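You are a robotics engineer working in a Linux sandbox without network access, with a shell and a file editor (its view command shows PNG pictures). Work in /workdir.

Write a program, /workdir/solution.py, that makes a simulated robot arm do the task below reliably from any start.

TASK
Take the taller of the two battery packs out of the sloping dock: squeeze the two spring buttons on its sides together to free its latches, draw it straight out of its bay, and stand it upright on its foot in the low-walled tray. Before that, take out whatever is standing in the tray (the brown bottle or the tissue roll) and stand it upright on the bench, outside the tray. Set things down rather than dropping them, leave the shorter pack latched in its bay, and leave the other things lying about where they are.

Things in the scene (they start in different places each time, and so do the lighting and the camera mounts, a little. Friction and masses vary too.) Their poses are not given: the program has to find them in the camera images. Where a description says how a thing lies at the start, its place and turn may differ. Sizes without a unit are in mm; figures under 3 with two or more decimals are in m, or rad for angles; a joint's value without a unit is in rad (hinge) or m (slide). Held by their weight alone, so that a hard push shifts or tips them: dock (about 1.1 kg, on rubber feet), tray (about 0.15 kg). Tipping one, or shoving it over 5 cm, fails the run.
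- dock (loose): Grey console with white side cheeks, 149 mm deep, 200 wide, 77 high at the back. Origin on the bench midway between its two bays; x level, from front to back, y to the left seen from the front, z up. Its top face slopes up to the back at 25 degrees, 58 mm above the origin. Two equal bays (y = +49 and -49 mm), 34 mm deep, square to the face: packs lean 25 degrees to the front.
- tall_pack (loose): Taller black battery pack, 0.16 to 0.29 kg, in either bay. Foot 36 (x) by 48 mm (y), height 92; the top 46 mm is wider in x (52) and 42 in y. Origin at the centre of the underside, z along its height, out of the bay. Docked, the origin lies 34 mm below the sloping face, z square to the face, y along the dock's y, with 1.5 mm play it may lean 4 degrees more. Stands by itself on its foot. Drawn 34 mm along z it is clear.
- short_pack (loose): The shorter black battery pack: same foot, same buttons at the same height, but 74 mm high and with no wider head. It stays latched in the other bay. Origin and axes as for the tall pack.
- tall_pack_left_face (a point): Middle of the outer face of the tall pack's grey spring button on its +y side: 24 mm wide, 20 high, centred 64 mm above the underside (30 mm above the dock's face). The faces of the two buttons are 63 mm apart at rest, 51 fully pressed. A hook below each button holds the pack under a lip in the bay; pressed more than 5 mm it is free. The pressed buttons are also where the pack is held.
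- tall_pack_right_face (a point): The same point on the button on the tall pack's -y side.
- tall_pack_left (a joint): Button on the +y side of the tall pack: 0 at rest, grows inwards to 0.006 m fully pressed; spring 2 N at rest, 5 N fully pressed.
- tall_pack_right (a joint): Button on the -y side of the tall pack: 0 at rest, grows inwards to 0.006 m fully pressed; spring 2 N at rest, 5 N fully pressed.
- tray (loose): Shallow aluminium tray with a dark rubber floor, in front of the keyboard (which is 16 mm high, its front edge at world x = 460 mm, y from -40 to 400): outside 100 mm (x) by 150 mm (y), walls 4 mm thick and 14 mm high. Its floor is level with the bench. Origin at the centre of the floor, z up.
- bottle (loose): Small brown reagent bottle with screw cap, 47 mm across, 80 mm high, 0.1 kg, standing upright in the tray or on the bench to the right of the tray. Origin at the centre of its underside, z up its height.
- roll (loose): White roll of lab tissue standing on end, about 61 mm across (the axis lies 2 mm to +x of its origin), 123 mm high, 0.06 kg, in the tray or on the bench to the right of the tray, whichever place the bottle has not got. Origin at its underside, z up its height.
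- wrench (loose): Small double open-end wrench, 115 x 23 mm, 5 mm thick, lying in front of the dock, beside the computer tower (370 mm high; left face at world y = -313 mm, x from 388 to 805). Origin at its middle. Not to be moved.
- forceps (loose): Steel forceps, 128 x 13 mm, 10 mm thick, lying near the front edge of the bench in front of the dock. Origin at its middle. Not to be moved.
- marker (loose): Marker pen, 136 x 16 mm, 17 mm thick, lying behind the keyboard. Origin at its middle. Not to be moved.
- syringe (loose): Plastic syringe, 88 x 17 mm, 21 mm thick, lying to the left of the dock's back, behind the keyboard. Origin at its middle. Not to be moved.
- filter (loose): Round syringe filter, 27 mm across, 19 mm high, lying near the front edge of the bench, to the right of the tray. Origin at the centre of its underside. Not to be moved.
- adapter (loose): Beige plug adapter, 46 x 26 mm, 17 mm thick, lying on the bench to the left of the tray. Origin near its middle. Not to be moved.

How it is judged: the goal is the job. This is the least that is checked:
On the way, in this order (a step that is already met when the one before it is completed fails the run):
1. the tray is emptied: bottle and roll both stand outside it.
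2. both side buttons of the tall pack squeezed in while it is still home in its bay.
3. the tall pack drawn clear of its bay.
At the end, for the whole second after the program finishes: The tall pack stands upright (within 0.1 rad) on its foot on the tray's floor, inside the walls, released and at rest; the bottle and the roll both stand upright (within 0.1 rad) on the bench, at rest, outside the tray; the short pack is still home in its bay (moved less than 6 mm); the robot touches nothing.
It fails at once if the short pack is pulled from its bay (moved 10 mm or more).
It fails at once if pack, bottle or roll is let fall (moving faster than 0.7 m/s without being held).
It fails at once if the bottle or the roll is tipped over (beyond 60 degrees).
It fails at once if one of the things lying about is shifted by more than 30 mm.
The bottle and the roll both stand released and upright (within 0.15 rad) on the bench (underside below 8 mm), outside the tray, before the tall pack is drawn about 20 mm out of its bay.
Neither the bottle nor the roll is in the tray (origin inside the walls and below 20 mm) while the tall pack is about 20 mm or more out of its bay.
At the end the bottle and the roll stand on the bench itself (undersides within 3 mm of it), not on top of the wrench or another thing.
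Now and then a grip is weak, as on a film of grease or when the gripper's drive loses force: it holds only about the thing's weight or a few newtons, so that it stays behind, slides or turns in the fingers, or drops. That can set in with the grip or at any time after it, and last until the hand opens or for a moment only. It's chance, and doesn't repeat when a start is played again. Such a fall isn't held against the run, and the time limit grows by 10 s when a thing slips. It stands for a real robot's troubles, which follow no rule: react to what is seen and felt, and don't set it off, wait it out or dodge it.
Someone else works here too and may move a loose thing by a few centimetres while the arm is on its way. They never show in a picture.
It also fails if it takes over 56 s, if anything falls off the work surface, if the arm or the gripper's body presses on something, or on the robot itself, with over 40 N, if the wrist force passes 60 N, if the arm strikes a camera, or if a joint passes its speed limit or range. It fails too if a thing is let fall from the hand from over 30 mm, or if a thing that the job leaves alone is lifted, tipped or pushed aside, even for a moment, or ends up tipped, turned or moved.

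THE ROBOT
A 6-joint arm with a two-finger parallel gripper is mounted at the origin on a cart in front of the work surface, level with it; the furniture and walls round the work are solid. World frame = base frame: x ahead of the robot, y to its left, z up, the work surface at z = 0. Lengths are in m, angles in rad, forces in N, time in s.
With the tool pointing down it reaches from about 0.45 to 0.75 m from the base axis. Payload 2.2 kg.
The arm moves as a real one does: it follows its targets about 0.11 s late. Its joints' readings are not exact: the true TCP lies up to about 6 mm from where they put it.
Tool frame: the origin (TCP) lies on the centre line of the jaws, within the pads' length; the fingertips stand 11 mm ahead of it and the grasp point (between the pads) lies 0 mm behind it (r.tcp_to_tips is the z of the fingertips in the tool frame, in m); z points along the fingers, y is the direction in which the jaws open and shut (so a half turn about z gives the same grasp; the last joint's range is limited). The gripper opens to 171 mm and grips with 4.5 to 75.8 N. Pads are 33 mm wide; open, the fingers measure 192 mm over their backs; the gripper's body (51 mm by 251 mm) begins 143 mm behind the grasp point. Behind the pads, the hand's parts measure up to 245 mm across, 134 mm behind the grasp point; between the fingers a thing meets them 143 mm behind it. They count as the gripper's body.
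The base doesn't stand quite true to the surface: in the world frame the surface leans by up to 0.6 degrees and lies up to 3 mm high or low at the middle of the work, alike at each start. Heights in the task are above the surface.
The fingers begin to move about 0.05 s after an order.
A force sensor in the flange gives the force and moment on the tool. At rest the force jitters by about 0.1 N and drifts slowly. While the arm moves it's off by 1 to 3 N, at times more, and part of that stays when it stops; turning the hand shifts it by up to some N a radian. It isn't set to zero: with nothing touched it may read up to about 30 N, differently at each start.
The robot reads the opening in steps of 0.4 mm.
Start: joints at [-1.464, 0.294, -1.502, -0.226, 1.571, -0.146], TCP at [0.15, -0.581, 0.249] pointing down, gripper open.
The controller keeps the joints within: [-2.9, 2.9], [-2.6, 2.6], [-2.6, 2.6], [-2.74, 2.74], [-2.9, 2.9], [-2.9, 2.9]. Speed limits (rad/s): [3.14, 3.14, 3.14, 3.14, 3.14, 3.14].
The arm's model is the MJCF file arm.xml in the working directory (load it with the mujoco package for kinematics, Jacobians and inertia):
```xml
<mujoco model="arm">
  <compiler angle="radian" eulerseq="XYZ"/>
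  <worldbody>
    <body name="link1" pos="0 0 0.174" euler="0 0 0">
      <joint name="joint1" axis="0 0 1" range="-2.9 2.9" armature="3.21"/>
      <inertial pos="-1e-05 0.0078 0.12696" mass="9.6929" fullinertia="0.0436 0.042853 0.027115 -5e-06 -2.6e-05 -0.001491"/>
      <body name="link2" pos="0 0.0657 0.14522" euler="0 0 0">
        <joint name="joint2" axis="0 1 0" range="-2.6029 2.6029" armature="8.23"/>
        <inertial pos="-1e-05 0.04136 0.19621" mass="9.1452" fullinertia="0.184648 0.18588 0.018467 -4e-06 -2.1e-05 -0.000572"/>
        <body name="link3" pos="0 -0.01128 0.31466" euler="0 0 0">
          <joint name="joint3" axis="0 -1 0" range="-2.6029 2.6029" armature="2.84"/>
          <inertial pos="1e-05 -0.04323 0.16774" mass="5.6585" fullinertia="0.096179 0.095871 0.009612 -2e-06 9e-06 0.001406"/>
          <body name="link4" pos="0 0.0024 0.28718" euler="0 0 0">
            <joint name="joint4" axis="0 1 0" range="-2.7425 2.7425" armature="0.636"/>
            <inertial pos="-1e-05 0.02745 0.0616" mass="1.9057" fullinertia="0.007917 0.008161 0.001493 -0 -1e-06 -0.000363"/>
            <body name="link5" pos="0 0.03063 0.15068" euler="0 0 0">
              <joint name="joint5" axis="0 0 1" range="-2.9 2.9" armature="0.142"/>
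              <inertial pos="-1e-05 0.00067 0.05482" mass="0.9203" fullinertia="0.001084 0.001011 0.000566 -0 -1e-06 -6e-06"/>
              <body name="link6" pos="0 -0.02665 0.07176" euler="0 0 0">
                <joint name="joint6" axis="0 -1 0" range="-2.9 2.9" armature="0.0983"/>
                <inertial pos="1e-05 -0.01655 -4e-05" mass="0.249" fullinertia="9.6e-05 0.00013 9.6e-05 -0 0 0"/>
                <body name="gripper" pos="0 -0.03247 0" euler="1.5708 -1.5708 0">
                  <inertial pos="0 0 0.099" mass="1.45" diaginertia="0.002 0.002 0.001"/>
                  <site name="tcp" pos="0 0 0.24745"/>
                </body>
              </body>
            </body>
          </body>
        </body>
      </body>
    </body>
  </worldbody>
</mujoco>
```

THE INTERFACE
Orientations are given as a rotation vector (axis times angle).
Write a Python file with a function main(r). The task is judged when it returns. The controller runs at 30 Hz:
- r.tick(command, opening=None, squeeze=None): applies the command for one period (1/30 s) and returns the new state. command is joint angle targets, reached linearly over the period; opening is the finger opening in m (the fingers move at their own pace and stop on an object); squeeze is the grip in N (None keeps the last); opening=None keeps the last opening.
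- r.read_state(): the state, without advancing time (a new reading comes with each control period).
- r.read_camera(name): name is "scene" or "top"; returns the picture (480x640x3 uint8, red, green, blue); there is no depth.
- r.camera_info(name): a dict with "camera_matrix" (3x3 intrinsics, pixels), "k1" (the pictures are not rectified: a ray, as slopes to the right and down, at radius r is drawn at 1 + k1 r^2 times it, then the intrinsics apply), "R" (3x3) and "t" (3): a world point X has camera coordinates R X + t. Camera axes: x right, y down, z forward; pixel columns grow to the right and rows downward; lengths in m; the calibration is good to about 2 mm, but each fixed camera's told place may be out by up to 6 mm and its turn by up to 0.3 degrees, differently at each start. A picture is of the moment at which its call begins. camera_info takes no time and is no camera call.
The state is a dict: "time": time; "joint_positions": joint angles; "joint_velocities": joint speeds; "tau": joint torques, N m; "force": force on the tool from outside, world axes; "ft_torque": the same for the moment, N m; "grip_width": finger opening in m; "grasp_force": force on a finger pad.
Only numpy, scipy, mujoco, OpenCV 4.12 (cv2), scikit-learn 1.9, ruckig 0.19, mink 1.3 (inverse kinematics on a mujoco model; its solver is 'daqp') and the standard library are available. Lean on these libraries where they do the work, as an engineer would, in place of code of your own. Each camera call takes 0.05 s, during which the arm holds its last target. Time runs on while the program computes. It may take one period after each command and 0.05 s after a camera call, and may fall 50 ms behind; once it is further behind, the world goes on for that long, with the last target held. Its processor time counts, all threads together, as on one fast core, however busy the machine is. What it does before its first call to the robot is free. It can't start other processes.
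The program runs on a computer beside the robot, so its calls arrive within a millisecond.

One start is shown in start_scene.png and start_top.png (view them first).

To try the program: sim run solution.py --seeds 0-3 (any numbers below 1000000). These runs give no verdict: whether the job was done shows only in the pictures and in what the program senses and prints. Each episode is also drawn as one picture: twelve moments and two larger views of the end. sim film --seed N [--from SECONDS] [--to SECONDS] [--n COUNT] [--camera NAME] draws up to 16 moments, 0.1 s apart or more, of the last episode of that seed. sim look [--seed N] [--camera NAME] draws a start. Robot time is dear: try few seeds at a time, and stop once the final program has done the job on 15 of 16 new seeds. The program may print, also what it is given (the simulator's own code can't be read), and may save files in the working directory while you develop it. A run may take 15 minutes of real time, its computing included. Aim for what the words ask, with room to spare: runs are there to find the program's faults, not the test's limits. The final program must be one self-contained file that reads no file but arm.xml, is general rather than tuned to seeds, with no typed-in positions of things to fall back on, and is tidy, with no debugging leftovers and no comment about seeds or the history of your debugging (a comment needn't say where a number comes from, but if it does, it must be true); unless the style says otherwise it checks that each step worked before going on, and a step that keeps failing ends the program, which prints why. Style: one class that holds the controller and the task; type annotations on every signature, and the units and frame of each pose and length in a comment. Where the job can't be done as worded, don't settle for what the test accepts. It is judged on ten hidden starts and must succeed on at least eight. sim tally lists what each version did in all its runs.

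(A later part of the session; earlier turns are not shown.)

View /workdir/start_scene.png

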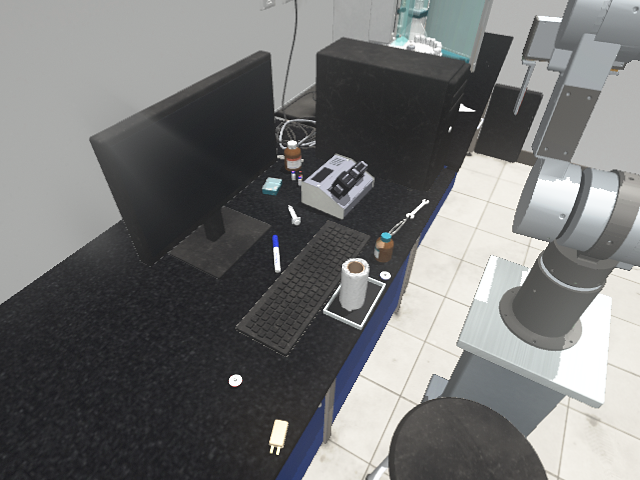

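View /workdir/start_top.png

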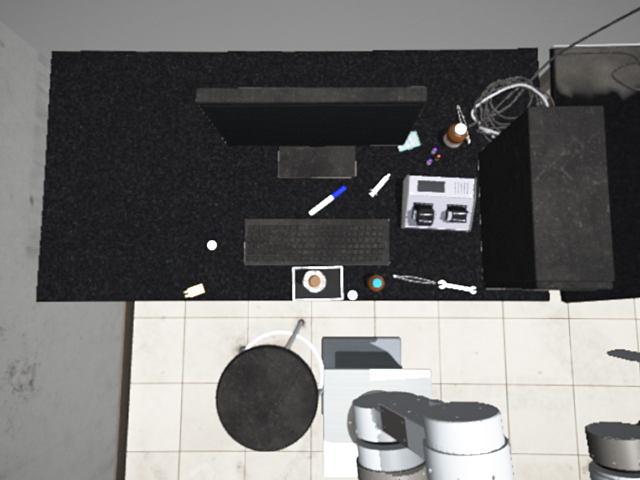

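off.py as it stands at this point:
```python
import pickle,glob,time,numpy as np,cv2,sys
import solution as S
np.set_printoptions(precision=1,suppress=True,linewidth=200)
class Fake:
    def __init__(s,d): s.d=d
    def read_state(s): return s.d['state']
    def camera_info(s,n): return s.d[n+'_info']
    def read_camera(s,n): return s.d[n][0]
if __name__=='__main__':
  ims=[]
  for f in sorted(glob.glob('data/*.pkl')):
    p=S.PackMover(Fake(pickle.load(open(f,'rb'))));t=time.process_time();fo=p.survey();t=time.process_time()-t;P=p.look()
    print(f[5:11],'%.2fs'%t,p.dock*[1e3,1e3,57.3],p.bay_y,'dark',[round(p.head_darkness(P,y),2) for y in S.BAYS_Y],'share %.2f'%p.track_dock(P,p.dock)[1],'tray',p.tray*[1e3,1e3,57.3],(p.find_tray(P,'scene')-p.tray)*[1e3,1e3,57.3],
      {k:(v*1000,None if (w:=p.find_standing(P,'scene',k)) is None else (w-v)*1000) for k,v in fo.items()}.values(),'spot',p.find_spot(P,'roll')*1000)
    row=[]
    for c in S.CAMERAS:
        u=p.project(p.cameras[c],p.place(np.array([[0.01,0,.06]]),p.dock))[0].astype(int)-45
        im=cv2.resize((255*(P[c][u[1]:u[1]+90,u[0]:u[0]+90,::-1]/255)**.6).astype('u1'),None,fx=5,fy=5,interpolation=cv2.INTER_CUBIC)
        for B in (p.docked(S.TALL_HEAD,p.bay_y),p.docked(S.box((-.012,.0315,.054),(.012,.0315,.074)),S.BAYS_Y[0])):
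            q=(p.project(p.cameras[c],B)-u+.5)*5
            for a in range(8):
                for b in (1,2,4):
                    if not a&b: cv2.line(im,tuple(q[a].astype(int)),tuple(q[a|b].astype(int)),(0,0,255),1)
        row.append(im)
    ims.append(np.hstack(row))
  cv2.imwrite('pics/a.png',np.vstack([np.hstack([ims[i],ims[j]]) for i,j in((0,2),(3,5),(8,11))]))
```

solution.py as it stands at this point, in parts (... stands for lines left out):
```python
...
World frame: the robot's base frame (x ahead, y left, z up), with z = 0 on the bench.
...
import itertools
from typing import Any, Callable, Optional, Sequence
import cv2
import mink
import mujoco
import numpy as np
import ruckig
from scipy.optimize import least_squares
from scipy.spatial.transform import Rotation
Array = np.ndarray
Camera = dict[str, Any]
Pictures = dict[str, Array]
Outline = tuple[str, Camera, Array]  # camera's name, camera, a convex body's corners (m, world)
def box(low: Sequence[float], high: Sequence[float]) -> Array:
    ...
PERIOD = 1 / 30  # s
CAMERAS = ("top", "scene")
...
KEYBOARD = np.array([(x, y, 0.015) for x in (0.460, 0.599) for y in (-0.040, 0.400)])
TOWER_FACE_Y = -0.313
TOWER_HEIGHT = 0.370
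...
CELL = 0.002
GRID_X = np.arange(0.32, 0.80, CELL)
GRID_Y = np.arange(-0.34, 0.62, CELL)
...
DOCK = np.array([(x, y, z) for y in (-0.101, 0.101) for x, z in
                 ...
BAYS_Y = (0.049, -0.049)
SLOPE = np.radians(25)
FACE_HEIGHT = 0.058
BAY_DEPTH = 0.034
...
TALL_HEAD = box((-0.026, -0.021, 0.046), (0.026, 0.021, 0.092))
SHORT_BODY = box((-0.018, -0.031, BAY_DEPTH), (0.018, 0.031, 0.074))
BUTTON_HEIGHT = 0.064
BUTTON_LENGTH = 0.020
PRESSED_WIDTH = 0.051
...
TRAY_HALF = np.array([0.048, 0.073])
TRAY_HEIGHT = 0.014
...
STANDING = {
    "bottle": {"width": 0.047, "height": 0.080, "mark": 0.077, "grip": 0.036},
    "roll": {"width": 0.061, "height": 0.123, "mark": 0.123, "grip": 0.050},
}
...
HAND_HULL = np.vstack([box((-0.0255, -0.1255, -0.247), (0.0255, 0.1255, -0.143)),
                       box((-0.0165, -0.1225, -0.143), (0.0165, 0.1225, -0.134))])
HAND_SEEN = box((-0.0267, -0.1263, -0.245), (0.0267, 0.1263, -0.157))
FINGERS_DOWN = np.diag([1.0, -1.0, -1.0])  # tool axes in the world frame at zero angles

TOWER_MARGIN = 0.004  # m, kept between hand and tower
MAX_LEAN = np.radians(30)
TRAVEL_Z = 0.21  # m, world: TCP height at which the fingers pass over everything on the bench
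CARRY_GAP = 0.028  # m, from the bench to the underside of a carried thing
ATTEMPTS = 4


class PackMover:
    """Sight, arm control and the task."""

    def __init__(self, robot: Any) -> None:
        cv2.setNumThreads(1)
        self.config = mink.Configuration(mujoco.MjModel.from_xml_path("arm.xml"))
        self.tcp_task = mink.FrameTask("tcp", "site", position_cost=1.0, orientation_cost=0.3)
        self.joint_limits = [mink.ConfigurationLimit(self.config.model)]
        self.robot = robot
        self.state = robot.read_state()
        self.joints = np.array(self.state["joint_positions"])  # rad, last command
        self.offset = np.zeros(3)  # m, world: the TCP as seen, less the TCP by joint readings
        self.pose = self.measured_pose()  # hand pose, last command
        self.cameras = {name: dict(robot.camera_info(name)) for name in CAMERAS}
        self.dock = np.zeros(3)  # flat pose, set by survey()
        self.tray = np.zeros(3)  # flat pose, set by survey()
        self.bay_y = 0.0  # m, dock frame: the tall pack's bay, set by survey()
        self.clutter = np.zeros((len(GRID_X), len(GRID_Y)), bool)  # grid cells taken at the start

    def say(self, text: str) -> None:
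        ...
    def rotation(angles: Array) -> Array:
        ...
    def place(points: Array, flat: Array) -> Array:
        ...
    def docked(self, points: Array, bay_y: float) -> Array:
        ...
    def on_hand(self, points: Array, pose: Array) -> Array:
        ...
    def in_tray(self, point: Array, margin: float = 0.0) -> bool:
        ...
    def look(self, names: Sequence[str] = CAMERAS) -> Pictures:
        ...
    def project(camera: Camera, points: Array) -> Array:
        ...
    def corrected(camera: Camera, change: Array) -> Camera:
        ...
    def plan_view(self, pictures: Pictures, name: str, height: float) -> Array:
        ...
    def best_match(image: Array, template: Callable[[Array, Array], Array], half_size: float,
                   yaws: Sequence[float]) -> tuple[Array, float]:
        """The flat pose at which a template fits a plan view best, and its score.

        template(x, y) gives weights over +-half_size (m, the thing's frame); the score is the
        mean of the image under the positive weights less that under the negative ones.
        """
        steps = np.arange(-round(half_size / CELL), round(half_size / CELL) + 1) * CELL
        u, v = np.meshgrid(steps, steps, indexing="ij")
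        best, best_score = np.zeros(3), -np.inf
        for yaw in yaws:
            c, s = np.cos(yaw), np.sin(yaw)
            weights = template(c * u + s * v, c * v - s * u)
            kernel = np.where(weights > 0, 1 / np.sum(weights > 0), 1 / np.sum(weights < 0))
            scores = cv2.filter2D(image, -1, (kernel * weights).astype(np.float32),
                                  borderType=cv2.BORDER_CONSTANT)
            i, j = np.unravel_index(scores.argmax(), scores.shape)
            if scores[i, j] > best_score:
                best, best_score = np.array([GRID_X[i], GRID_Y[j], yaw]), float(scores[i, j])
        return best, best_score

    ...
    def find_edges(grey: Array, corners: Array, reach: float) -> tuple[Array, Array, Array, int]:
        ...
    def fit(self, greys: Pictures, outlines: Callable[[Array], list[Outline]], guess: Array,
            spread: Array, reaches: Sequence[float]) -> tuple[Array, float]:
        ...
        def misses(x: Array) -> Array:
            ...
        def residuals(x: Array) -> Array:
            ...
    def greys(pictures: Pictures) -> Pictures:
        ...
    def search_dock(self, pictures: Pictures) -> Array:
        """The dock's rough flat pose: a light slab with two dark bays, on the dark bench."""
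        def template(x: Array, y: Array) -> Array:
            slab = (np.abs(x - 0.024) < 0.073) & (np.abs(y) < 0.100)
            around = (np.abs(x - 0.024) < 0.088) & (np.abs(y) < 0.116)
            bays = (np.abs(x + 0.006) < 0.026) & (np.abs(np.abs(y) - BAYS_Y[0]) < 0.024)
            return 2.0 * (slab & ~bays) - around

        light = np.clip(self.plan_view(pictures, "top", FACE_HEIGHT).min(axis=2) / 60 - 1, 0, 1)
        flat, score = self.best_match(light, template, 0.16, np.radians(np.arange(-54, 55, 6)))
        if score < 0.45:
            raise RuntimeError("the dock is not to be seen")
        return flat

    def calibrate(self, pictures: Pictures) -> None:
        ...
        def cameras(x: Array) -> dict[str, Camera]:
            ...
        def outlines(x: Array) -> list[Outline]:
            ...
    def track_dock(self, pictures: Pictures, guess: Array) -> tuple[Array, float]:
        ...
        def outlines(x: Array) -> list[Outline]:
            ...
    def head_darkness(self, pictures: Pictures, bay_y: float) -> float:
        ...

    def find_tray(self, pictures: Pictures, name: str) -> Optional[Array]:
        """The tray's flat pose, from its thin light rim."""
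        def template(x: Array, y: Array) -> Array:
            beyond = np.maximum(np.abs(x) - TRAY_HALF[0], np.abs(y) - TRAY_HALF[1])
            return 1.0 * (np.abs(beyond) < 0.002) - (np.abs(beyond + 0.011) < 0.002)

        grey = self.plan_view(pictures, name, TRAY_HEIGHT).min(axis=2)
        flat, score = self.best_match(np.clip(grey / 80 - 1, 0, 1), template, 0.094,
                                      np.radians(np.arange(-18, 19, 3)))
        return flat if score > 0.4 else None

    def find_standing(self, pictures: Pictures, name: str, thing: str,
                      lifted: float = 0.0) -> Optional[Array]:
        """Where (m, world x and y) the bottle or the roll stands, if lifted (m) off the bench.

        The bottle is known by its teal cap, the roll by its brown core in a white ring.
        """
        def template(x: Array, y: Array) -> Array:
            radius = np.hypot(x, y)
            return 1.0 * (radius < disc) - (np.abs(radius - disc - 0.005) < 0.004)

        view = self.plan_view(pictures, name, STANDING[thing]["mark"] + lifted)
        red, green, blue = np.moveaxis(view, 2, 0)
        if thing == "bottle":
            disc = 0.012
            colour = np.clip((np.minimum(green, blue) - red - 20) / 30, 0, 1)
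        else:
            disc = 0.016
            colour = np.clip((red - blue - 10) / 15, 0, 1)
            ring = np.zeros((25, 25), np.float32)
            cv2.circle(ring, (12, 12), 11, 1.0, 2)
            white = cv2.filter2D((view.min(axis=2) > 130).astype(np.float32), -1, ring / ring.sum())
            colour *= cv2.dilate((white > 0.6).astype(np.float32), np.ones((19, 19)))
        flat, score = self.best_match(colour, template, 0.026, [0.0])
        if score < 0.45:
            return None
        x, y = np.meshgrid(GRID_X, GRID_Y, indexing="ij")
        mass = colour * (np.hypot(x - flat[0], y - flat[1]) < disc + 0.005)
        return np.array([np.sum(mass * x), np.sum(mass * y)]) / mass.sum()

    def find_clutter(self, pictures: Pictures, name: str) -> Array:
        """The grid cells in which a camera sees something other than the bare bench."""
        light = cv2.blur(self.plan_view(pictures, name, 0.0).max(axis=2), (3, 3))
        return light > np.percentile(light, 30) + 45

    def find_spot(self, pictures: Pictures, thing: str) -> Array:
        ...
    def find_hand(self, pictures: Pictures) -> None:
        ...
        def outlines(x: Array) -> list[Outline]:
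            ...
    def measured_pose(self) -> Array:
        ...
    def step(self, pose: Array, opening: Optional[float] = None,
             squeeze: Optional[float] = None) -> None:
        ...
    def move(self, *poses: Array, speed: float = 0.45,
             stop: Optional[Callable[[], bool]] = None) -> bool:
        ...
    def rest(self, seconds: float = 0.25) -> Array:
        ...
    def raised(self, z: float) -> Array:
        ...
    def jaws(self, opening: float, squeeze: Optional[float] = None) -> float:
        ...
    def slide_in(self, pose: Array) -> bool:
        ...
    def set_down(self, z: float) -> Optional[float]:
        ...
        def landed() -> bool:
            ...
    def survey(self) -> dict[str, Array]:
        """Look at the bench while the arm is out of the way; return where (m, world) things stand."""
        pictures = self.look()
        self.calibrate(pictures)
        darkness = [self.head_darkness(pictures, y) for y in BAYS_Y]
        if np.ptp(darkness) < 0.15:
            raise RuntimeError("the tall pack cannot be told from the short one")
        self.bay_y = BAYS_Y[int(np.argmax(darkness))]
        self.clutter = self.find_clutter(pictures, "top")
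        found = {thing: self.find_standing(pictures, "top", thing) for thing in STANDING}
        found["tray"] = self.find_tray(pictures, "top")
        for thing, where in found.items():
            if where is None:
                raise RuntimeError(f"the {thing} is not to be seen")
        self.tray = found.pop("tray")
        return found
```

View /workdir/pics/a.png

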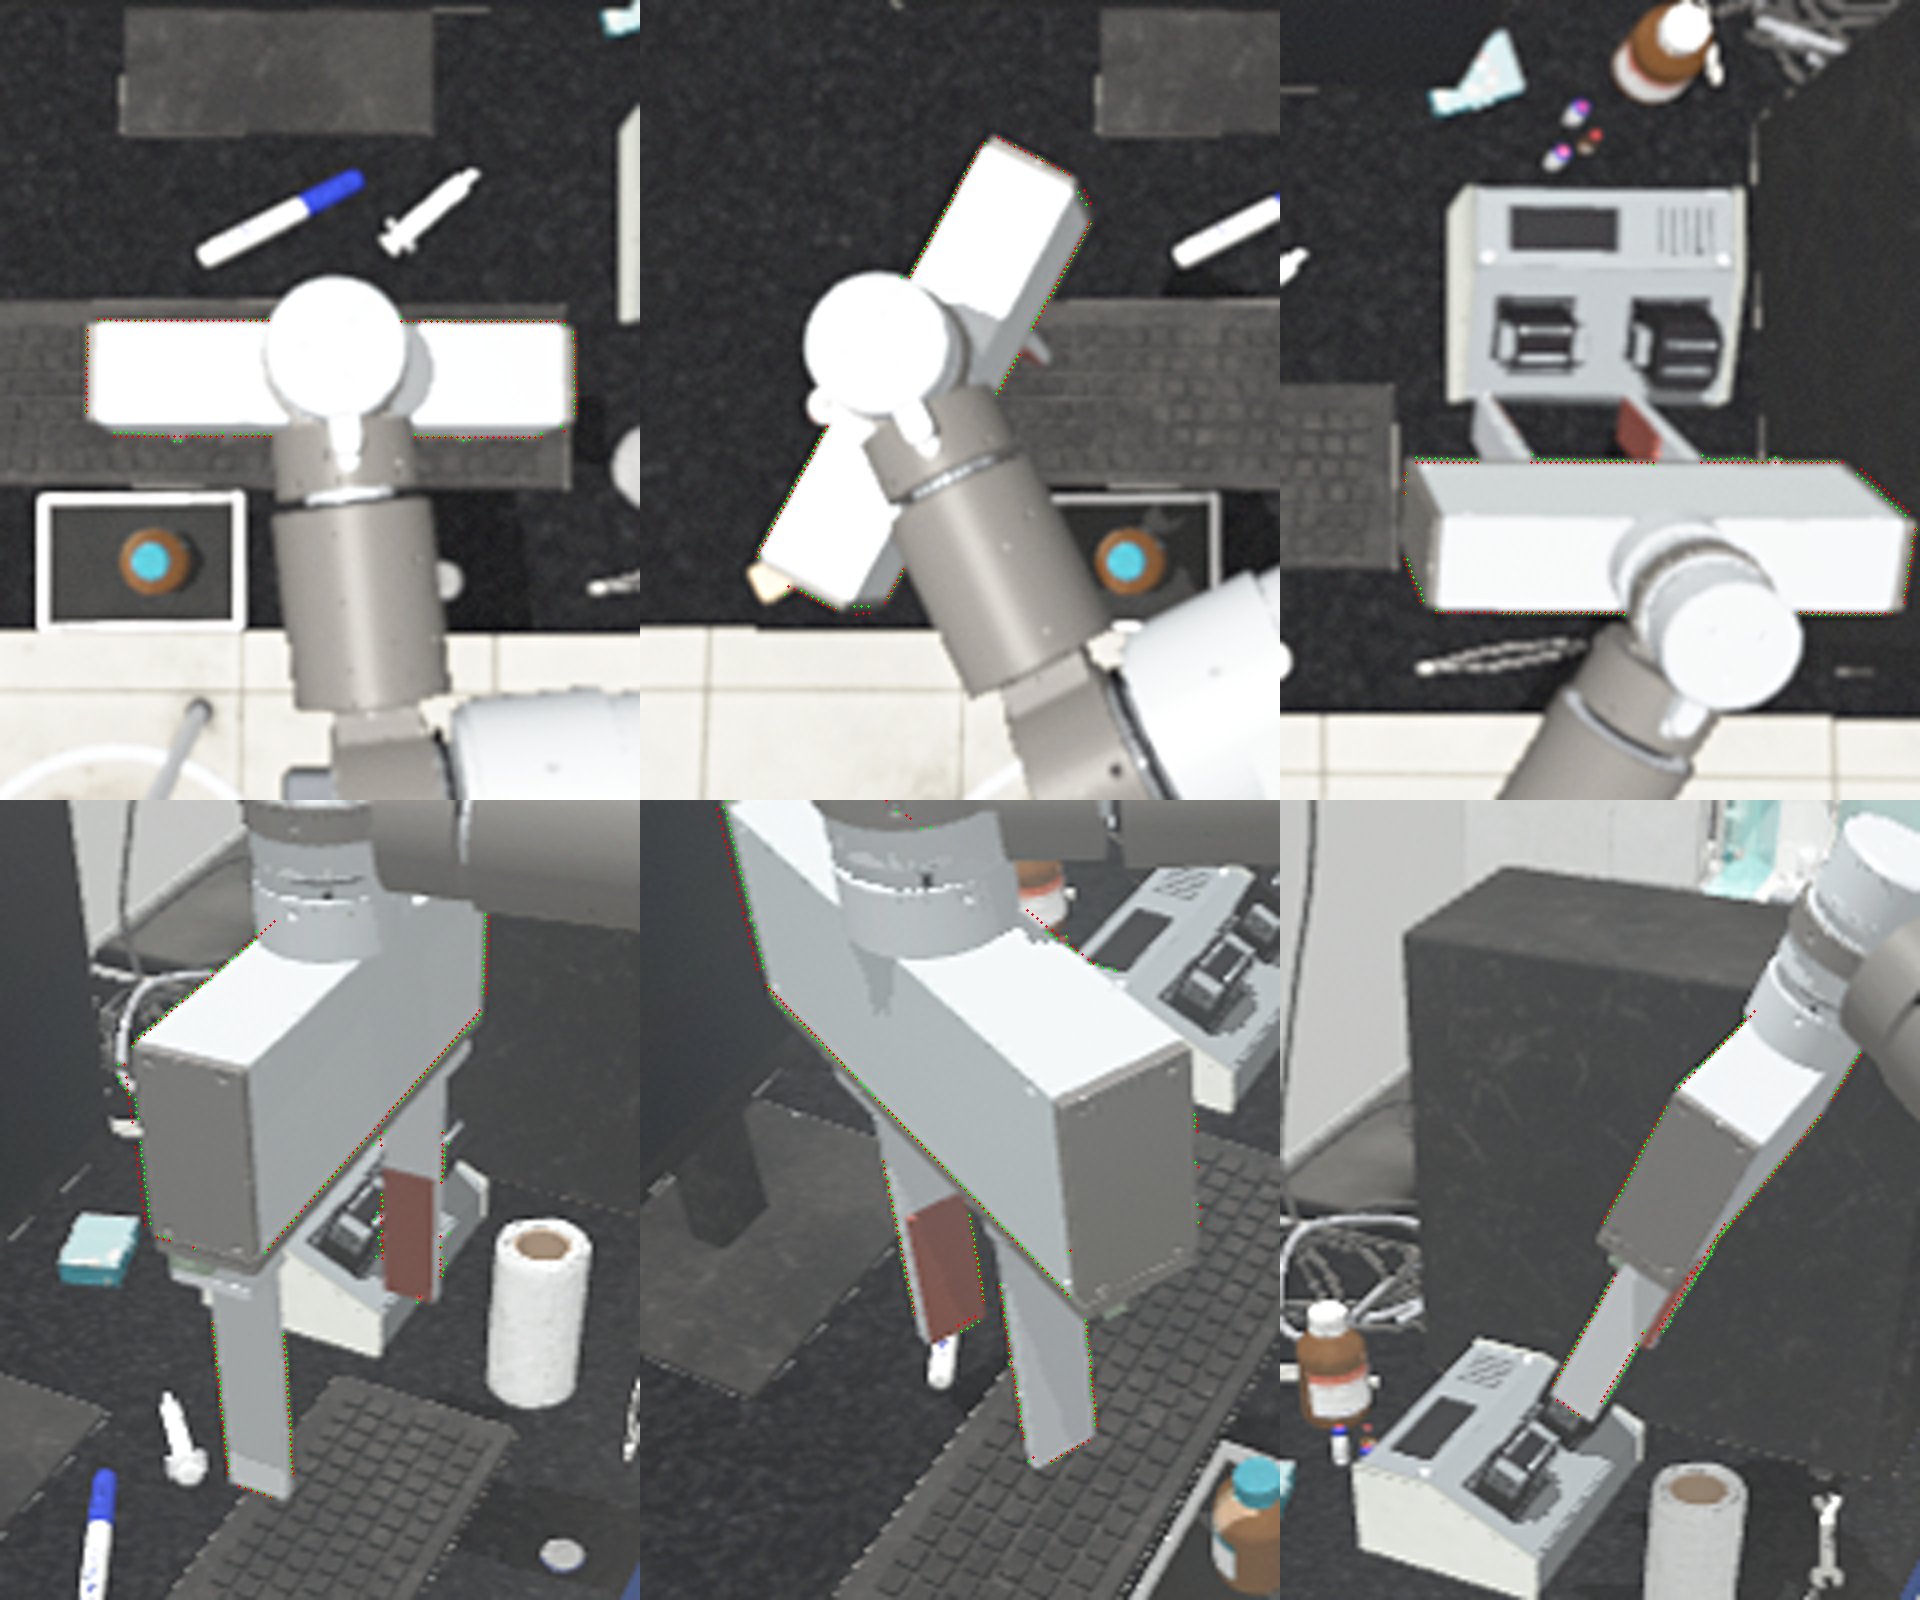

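```bash
cd /workdir; python - <<'E'
s=open('solution.py').read()
a=s.index("        def template(x: Array, y: Array) -> Array:\n            radius = np.hypot(x, y)");b=s.index("    def find_clutter")
s=s[:a]+'''        def mean_between(image: Array, inner: float, outer: float) -> Array:
            """The mean round each cell, between two radii (m)."""
            radius = CELL * np.hypot(*np.mgrid[-15:16, -15:16])
            ring = ((radius >= inner) & (radius < outer)).astype(np.float32)
            return cv2.filter2D(image, -1, ring / ring.sum(), borderType=cv2.BORDER_CONSTANT)

        view = self.plan_view(pictures, name, STANDING[thing]["mark"] + lifted)
        red, green, blue = np.moveaxis(view, 2, 0)
        if thing == "bottle":
            disc = 0.012
            colour = np.clip((np.minimum(green, blue) - red - 20) / 30, 0, 1)
            around = 1 - colour
        else:
            disc = 0.016
            colour = np.clip(((red - blue) / (red + 20) - 0.08) / 0.08, 0, 1)
            around = (1 - colour) * np.clip(blue / 50 - 2, 0, 1)
        scores = mean_between(colour, 0, disc) * mean_between(around, disc + 0.003, disc + 0.011)
        if scores.max() < 0.45:
            return None
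        x, y = np.meshgrid(GRID_X, GRID_Y, indexing="ij")
        best = scores.argmax()
        mass = colour * (np.hypot(x - x.flat[best], y - y.flat[best]) < disc + 0.005)
        self.sc.append(round(float(scores.max()),2))
        return np.array([np.sum(mass * x), np.sum(mass * y)]) / mass.sum()

'''+s[b:]
s=s.replace("self.plan_view(pictures, name, TRAY_HEIGHT).min","self.plan_view(pictures, name, TRAY_HEIGHT / 2).min")
s=s.replace("        self.robot = robot\n","        self.robot = robot\n        self.sc = []\n")
s=s.replace("        return best, best_score","        self.sc.append(round(best_score,2))\n        return best, best_score")
s=s.replace("if score < 0.45:\n            raise","if score < 0.25:\n            raise")
open('solution.py','w').write(s)
E
sed -i "s/'spot',p.find_spot(P,'roll')\*1000)/'spot',p.find_spot(P,'roll')*1000,p.sc)/" off.py; OMP_NUM_THREADS=1 python off.py | sed 's/array//g;s/dict_values//'
```

View /workdir/pics/a.png

```text
Traceback (most recent call last):
  File "/workdir/off.py", line 12, in <module>
    p=S.PackMover(Fake(pickle.load(open(f,'rb'))));t=time.process_time();fo=p.survey();t=time.process_time()-t;P=p.look()
                                                                            ~~~~~~~~^^
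  File "/workdir/solution.py", line 470, in survey
    self.calibrate(pictures)
    ~~~~~~~~~~~~~~^^^^^^^^^^
  File "/workdir/solution.py", line 263, in calibrate
    guess = np.r_[self.search_dock(pictures), np.zeros(12)]
                  ~~~~~~~~~~~~~~~~^^^^^^^^^^
  File "/workdir/solution.py", line 248, in search_dock
    flat, score = self.best_match(light, template, 0.16, np.radians(np.arange(-54, 55, 6)))
                  ~~~~~~~~~~~~~~~^^^^^^^^^^^^^^^^^^^^^^^^^^^^^^^^^^^^^^^^^^^^^^^^^^^^^^^^^^
  File "/workdir/solution.py", line 178, in best_match
    self.sc.append(round(best_score,2))
    ^^^^
NameError: name 'self' is not defined
```

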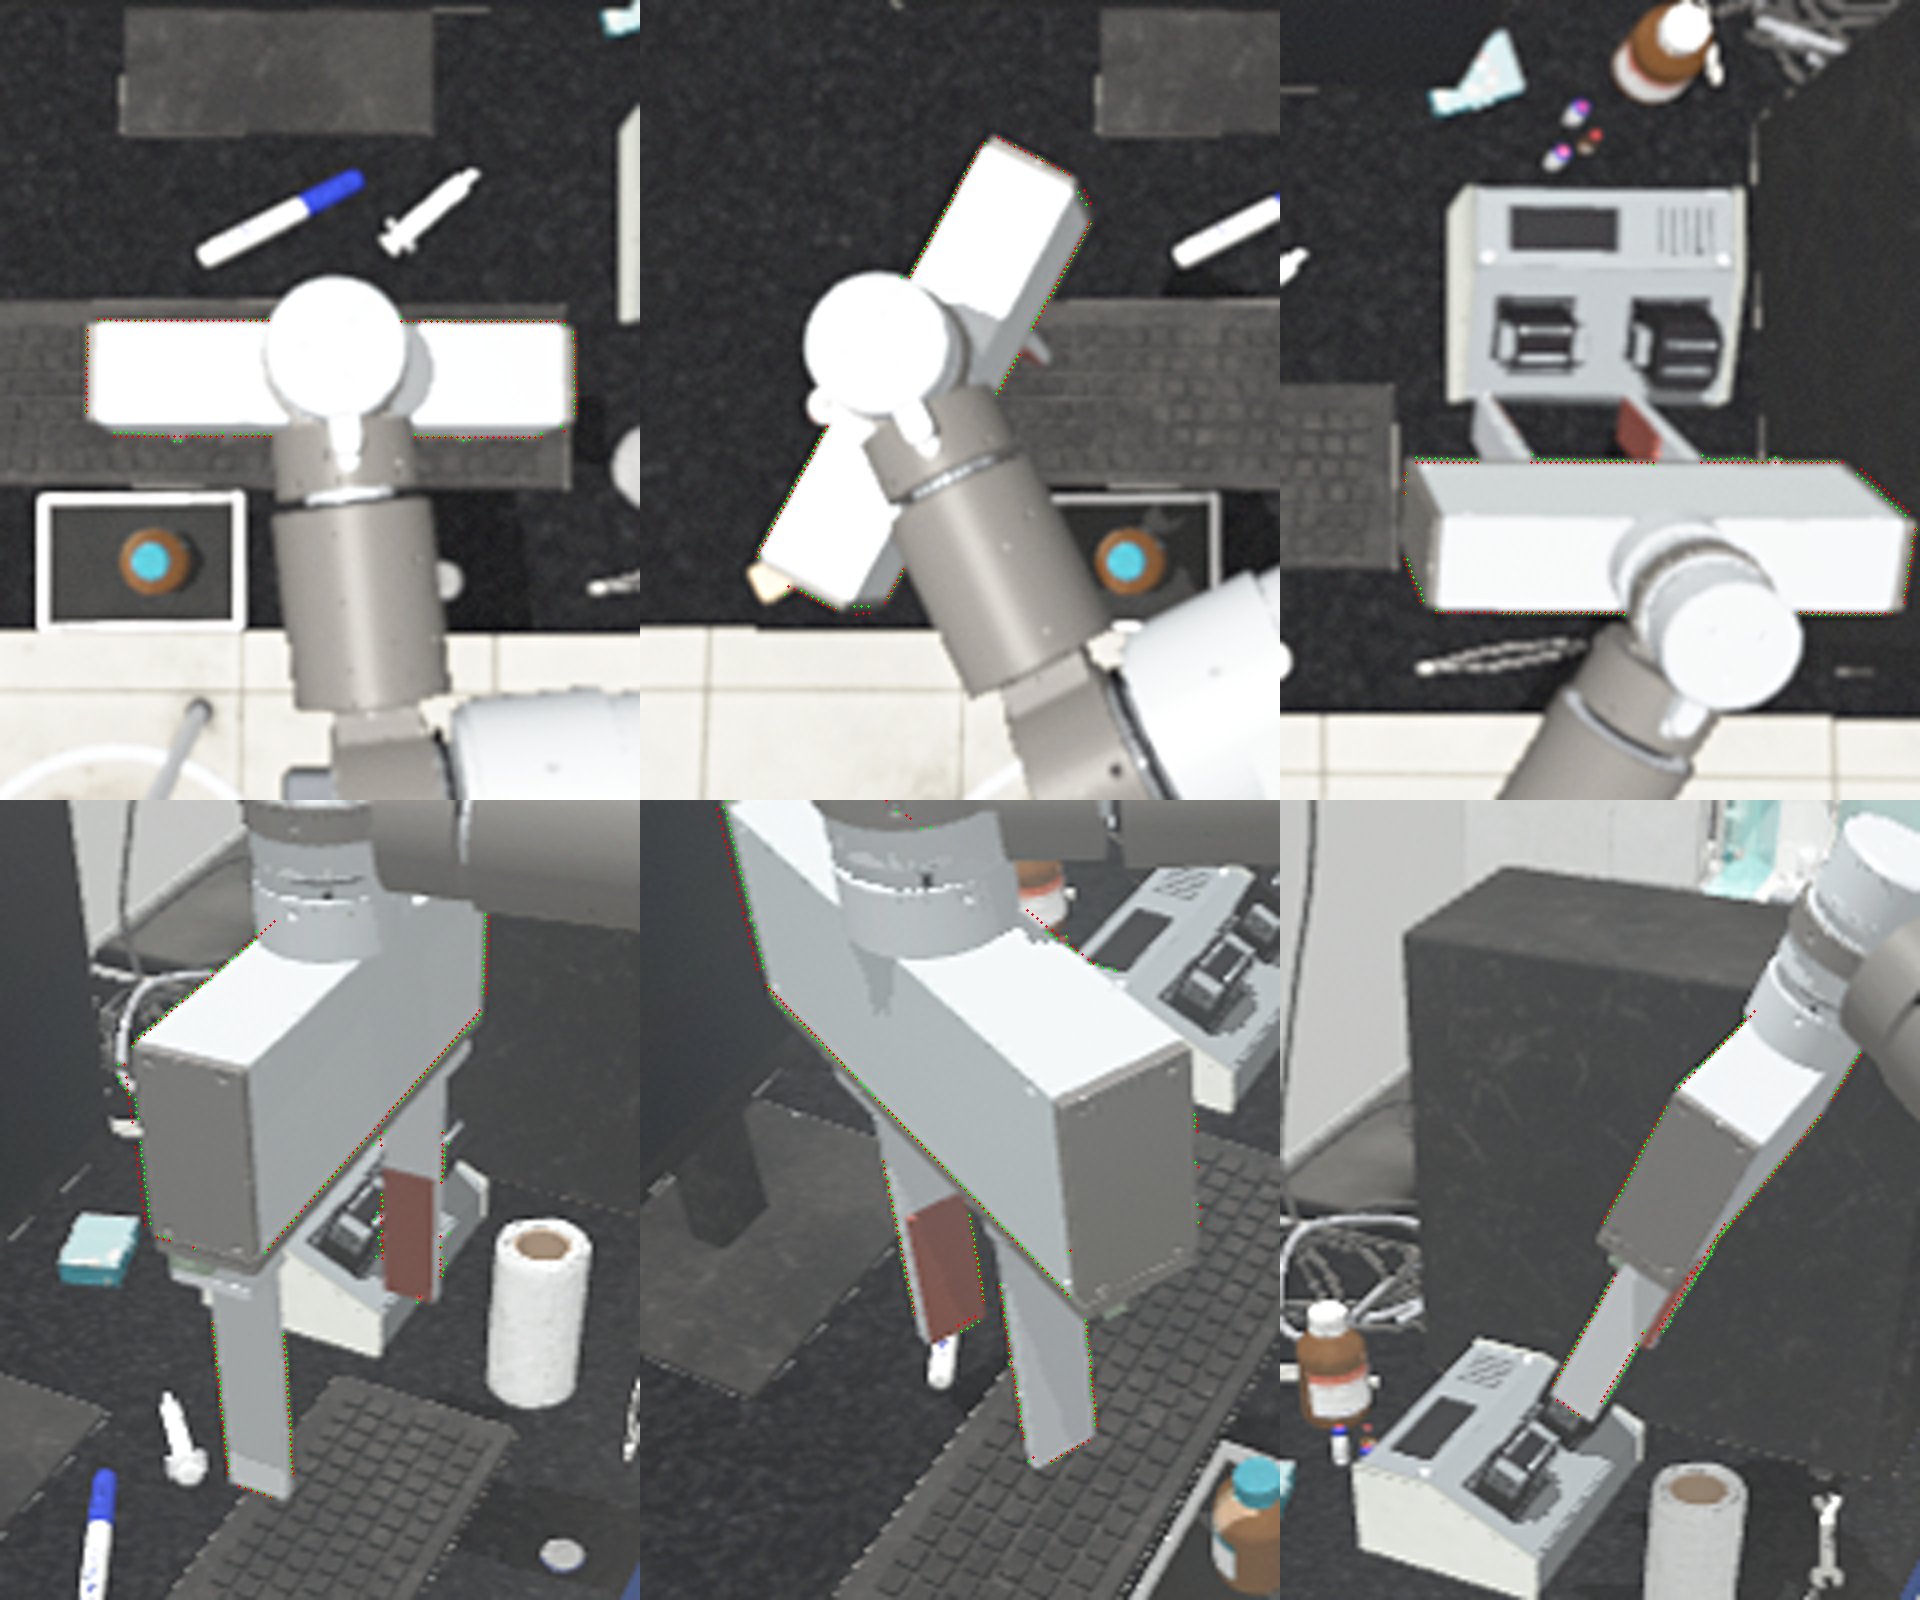

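```bash
cd /workdir; sed -i 's/self\.sc\.append/SC.append/; /self.sc = \[\]/d; s/^ATTEMPTS = 4/ATTEMPTS = 4\nSC = []/' solution.py; sed -i 's/,p.sc)/,S.SC);S.SC.clear()/' off.py;  OMP_NUM_THREADS=1 python off.py | sed 's/array//g;s/dict_values//'
```

```text
g000.p 0.60s [ 599.7 -179.2   -0.3] -0.049 dark [0.15, 0.51] share 0.96 tray [404. 214.   0.] [0. 4. 0.] ([(([397.6,   2.8]), ([-1. ,  3.3])), (([401.3, 198.3]), ([-2.5,  4.6]))]) spot [406. 348.] [0.46, 1.0, 0.91, 0.97, 0.79, 0.82, 0.92]
g001.p 0.56s [ 637.4 -183.3   -0.7] -0.049 dark [0.15, 0.44] share 0.91 tray [402. 280.   0.] [ 2. -2.  0.] ([(([403.7, 268.8]), ([-1.9,  2. ])), (([ 475.4, -104.6]), ([-1.2,  1.9]))]) spot [408. 416.] [0.43, 1.0, 0.98, 1.0, 0.99, 0.93, 0.99]
Traceback (most recent call last):
  File "/workdir/off.py", line 12, in <module>
    p=S.PackMover(Fake(pickle.load(open(f,'rb'))));t=time.process_time();fo=p.survey();t=time.process_time()-t;P=p.look()
                                                                            ~~~~~~~~^^
  File "/workdir/solution.py", line 473, in survey
    raise RuntimeError("the tall pack cannot be told from the short one")
RuntimeError: the tall pack cannot be told from the short one
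```

```bash
cd /workdir; sed -i 's/np.ptp(darkness) < 0.15/np.ptp(darkness) < 0.0/' solution.py;  OMP_NUM_THREADS=1 python off.py | sed 's/array//g;s/dict_values//'
```

View /workdir/pics/a.png

```text
g000.p 0.62s [ 599.7 -179.2   -0.3] -0.049 dark [0.15, 0.51] share 0.96 tray [404. 214.   0.] [0. 4. 0.] ([(([397.6,   2.8]), ([-1. ,  3.3])), (([401.3, 198.3]), ([-2.5,  4.6]))]) spot [406. 348.] [0.46, 1.0, 0.91, 0.97, 0.79, 0.82, 0.92]
g001.p 0.60s [ 637.4 -183.3   -0.7] -0.049 dark [0.15, 0.44] share 0.91 tray [402. 280.   0.] [ 2. -2.  0.] ([(([403.7, 268.8]), ([-1.9,  2. ])), (([ 475.4, -104.6]), ([-1.2,  1.9]))]) spot [408. 416.] [0.43, 1.0, 0.98, 1.0, 0.99, 0.93, 0.99]
s52041 0.58s [ 644.2 -130.5  -29.3] 0.049 dark [0.57, 0.47] share 0.87 tray [404. 246.   0.] [ 0. -2.  0.] ([(([407.4, 254.2]), ([-0.8,  1.8])), (([ 476.1, -101.8]), ([-0.3,  2.1]))]) spot [406. 380.] [0.56, 1.0, 0.96, 1.0, 1.0, 0.93, 0.99]
s52387 0.58s [ 572.9 -177.7   -8.1] -0.049 dark [0.15, 0.54] share 0.97 tray [404. 284.   0.] [ 2. -4.  0.] ([(([417.8,  -3.5]), ([-0.2,  1.9])), (([405.1, 295.5]), ([-1.6,  2.7]))]) spot [408. 418.] [0.51, 1.0, 0.97, 0.99, 0.69, 0.83, 0.99]
s52428 0.59s [ 629.7 -179.4  -14.8] -0.049 dark [0.13, 0.48] share 0.88 tray [404. 294.   0.] [ 0.  0. -3.] ([(([407.5, 272.9]), ([-1.5,  3.5])), (([ 532.4, -111.4]), ([-0.8,  2.7]))]) spot [410. 430.] [0.46, 0.99, 0.96, 1.0, 0.93, 0.93, 0.97]
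s52532 0.61s [ 614.5 -189.5    5.4] -0.049 dark [0.13, 0.52] share 0.95 tray [404. 234.   0.] [ 2. -4.  0.] ([(([406.5, 226.9]), ([-0.7, -0. ])), (([403.7,  15.3]), ([0.1, 2.8]))]) spot [406. 368.] [0.46, 1.0, 0.93, 1.0, 1.0, 0.92, 0.99]
s52696 0.55s [ 624.4 -175.     6.5] 0.049 dark [0.46, 0.11] share 0.90 tray [404. 294.   0.] [2. 0. 0.] ([(([400.4, 315.3]), ([-0.8,  3.3])), (([398.4, -78.9]), ([-0.5,  4.2]))]) spot [408. 430.] [0.51, 1.0, 0.98, 1.0, 1.0, 0.94, 0.99]
s53224 0.58s [ 632.4 -177.6    8.2] 0.049 dark [0.52, 0.09] share 0.89 tray [406. 306.   0.] [ 2. -4.  0.] ([(([396.9,  17.4]), ([ 0.5, -0.4])), (([403.6, 306.3]), ([-0.6,  1.4]))]) spot [408. 442.] [0.53, 1.0, 0.98, 0.99, 0.66, 0.84, 0.95]
s53445 0.57s [ 626.  -173.5   12.5] 0.049 dark [0.45, 0.08] share 0.82 tray [402. 292.   0.] [2. 0. 0.] ([(([404.1, 299.6]), ([-1.4,  2.9])), (([ 486.4, -106.6]), ([-0.8,  3.2]))]) spot [406. 428.] [0.49, 1.0, 0.93, 1.0, 1.0, 0.94, 0.94]
s53834 0.58s [ 611.2 -175.     2.6] 0.049 dark [0.56, 0.14] share 0.90 tray [404. 318.   0.] [ 2. -2.  0.] ([(([407.8, 305.8]), ([-1.9,  3.1])), (([410.9,  21.6]), ([-1.4,  3.7]))]) spot [408. 574.] [0.52, 1.0, 0.95, 1.0, 0.99, 0.93, 0.98]
s54482 0.63s [ 581.1 -173.3  -12.5] -0.049 dark [0.16, 0.48] share 0.85 tray [404. 318.   0.] [ 0. -2.  0.] ([(([412.1, 298.9]), ([-1.5,  3.2])), (([ 474. , -109.7]), ([-0.2,  1.6]))]) spot [464. 456.] [0.53, 1.0, 0.99, 1.0, 0.94, 0.95, 0.97]
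s54764 0.56s [ 624.4 -189.1   -2.9] 0.049 dark [0.52, 0.11] share 0.96 tray [402. 192.   0.] [ 2. -4.  0.] ([(([402.2, 211.3]), ([-0.2, -1.2])), (([392.3, -76.5]), ([0.4, 2.2]))]) spot [408. 322.] [0.46, 1.0, 0.98, 0.99, 1.0, 0.91, 0.98]
```

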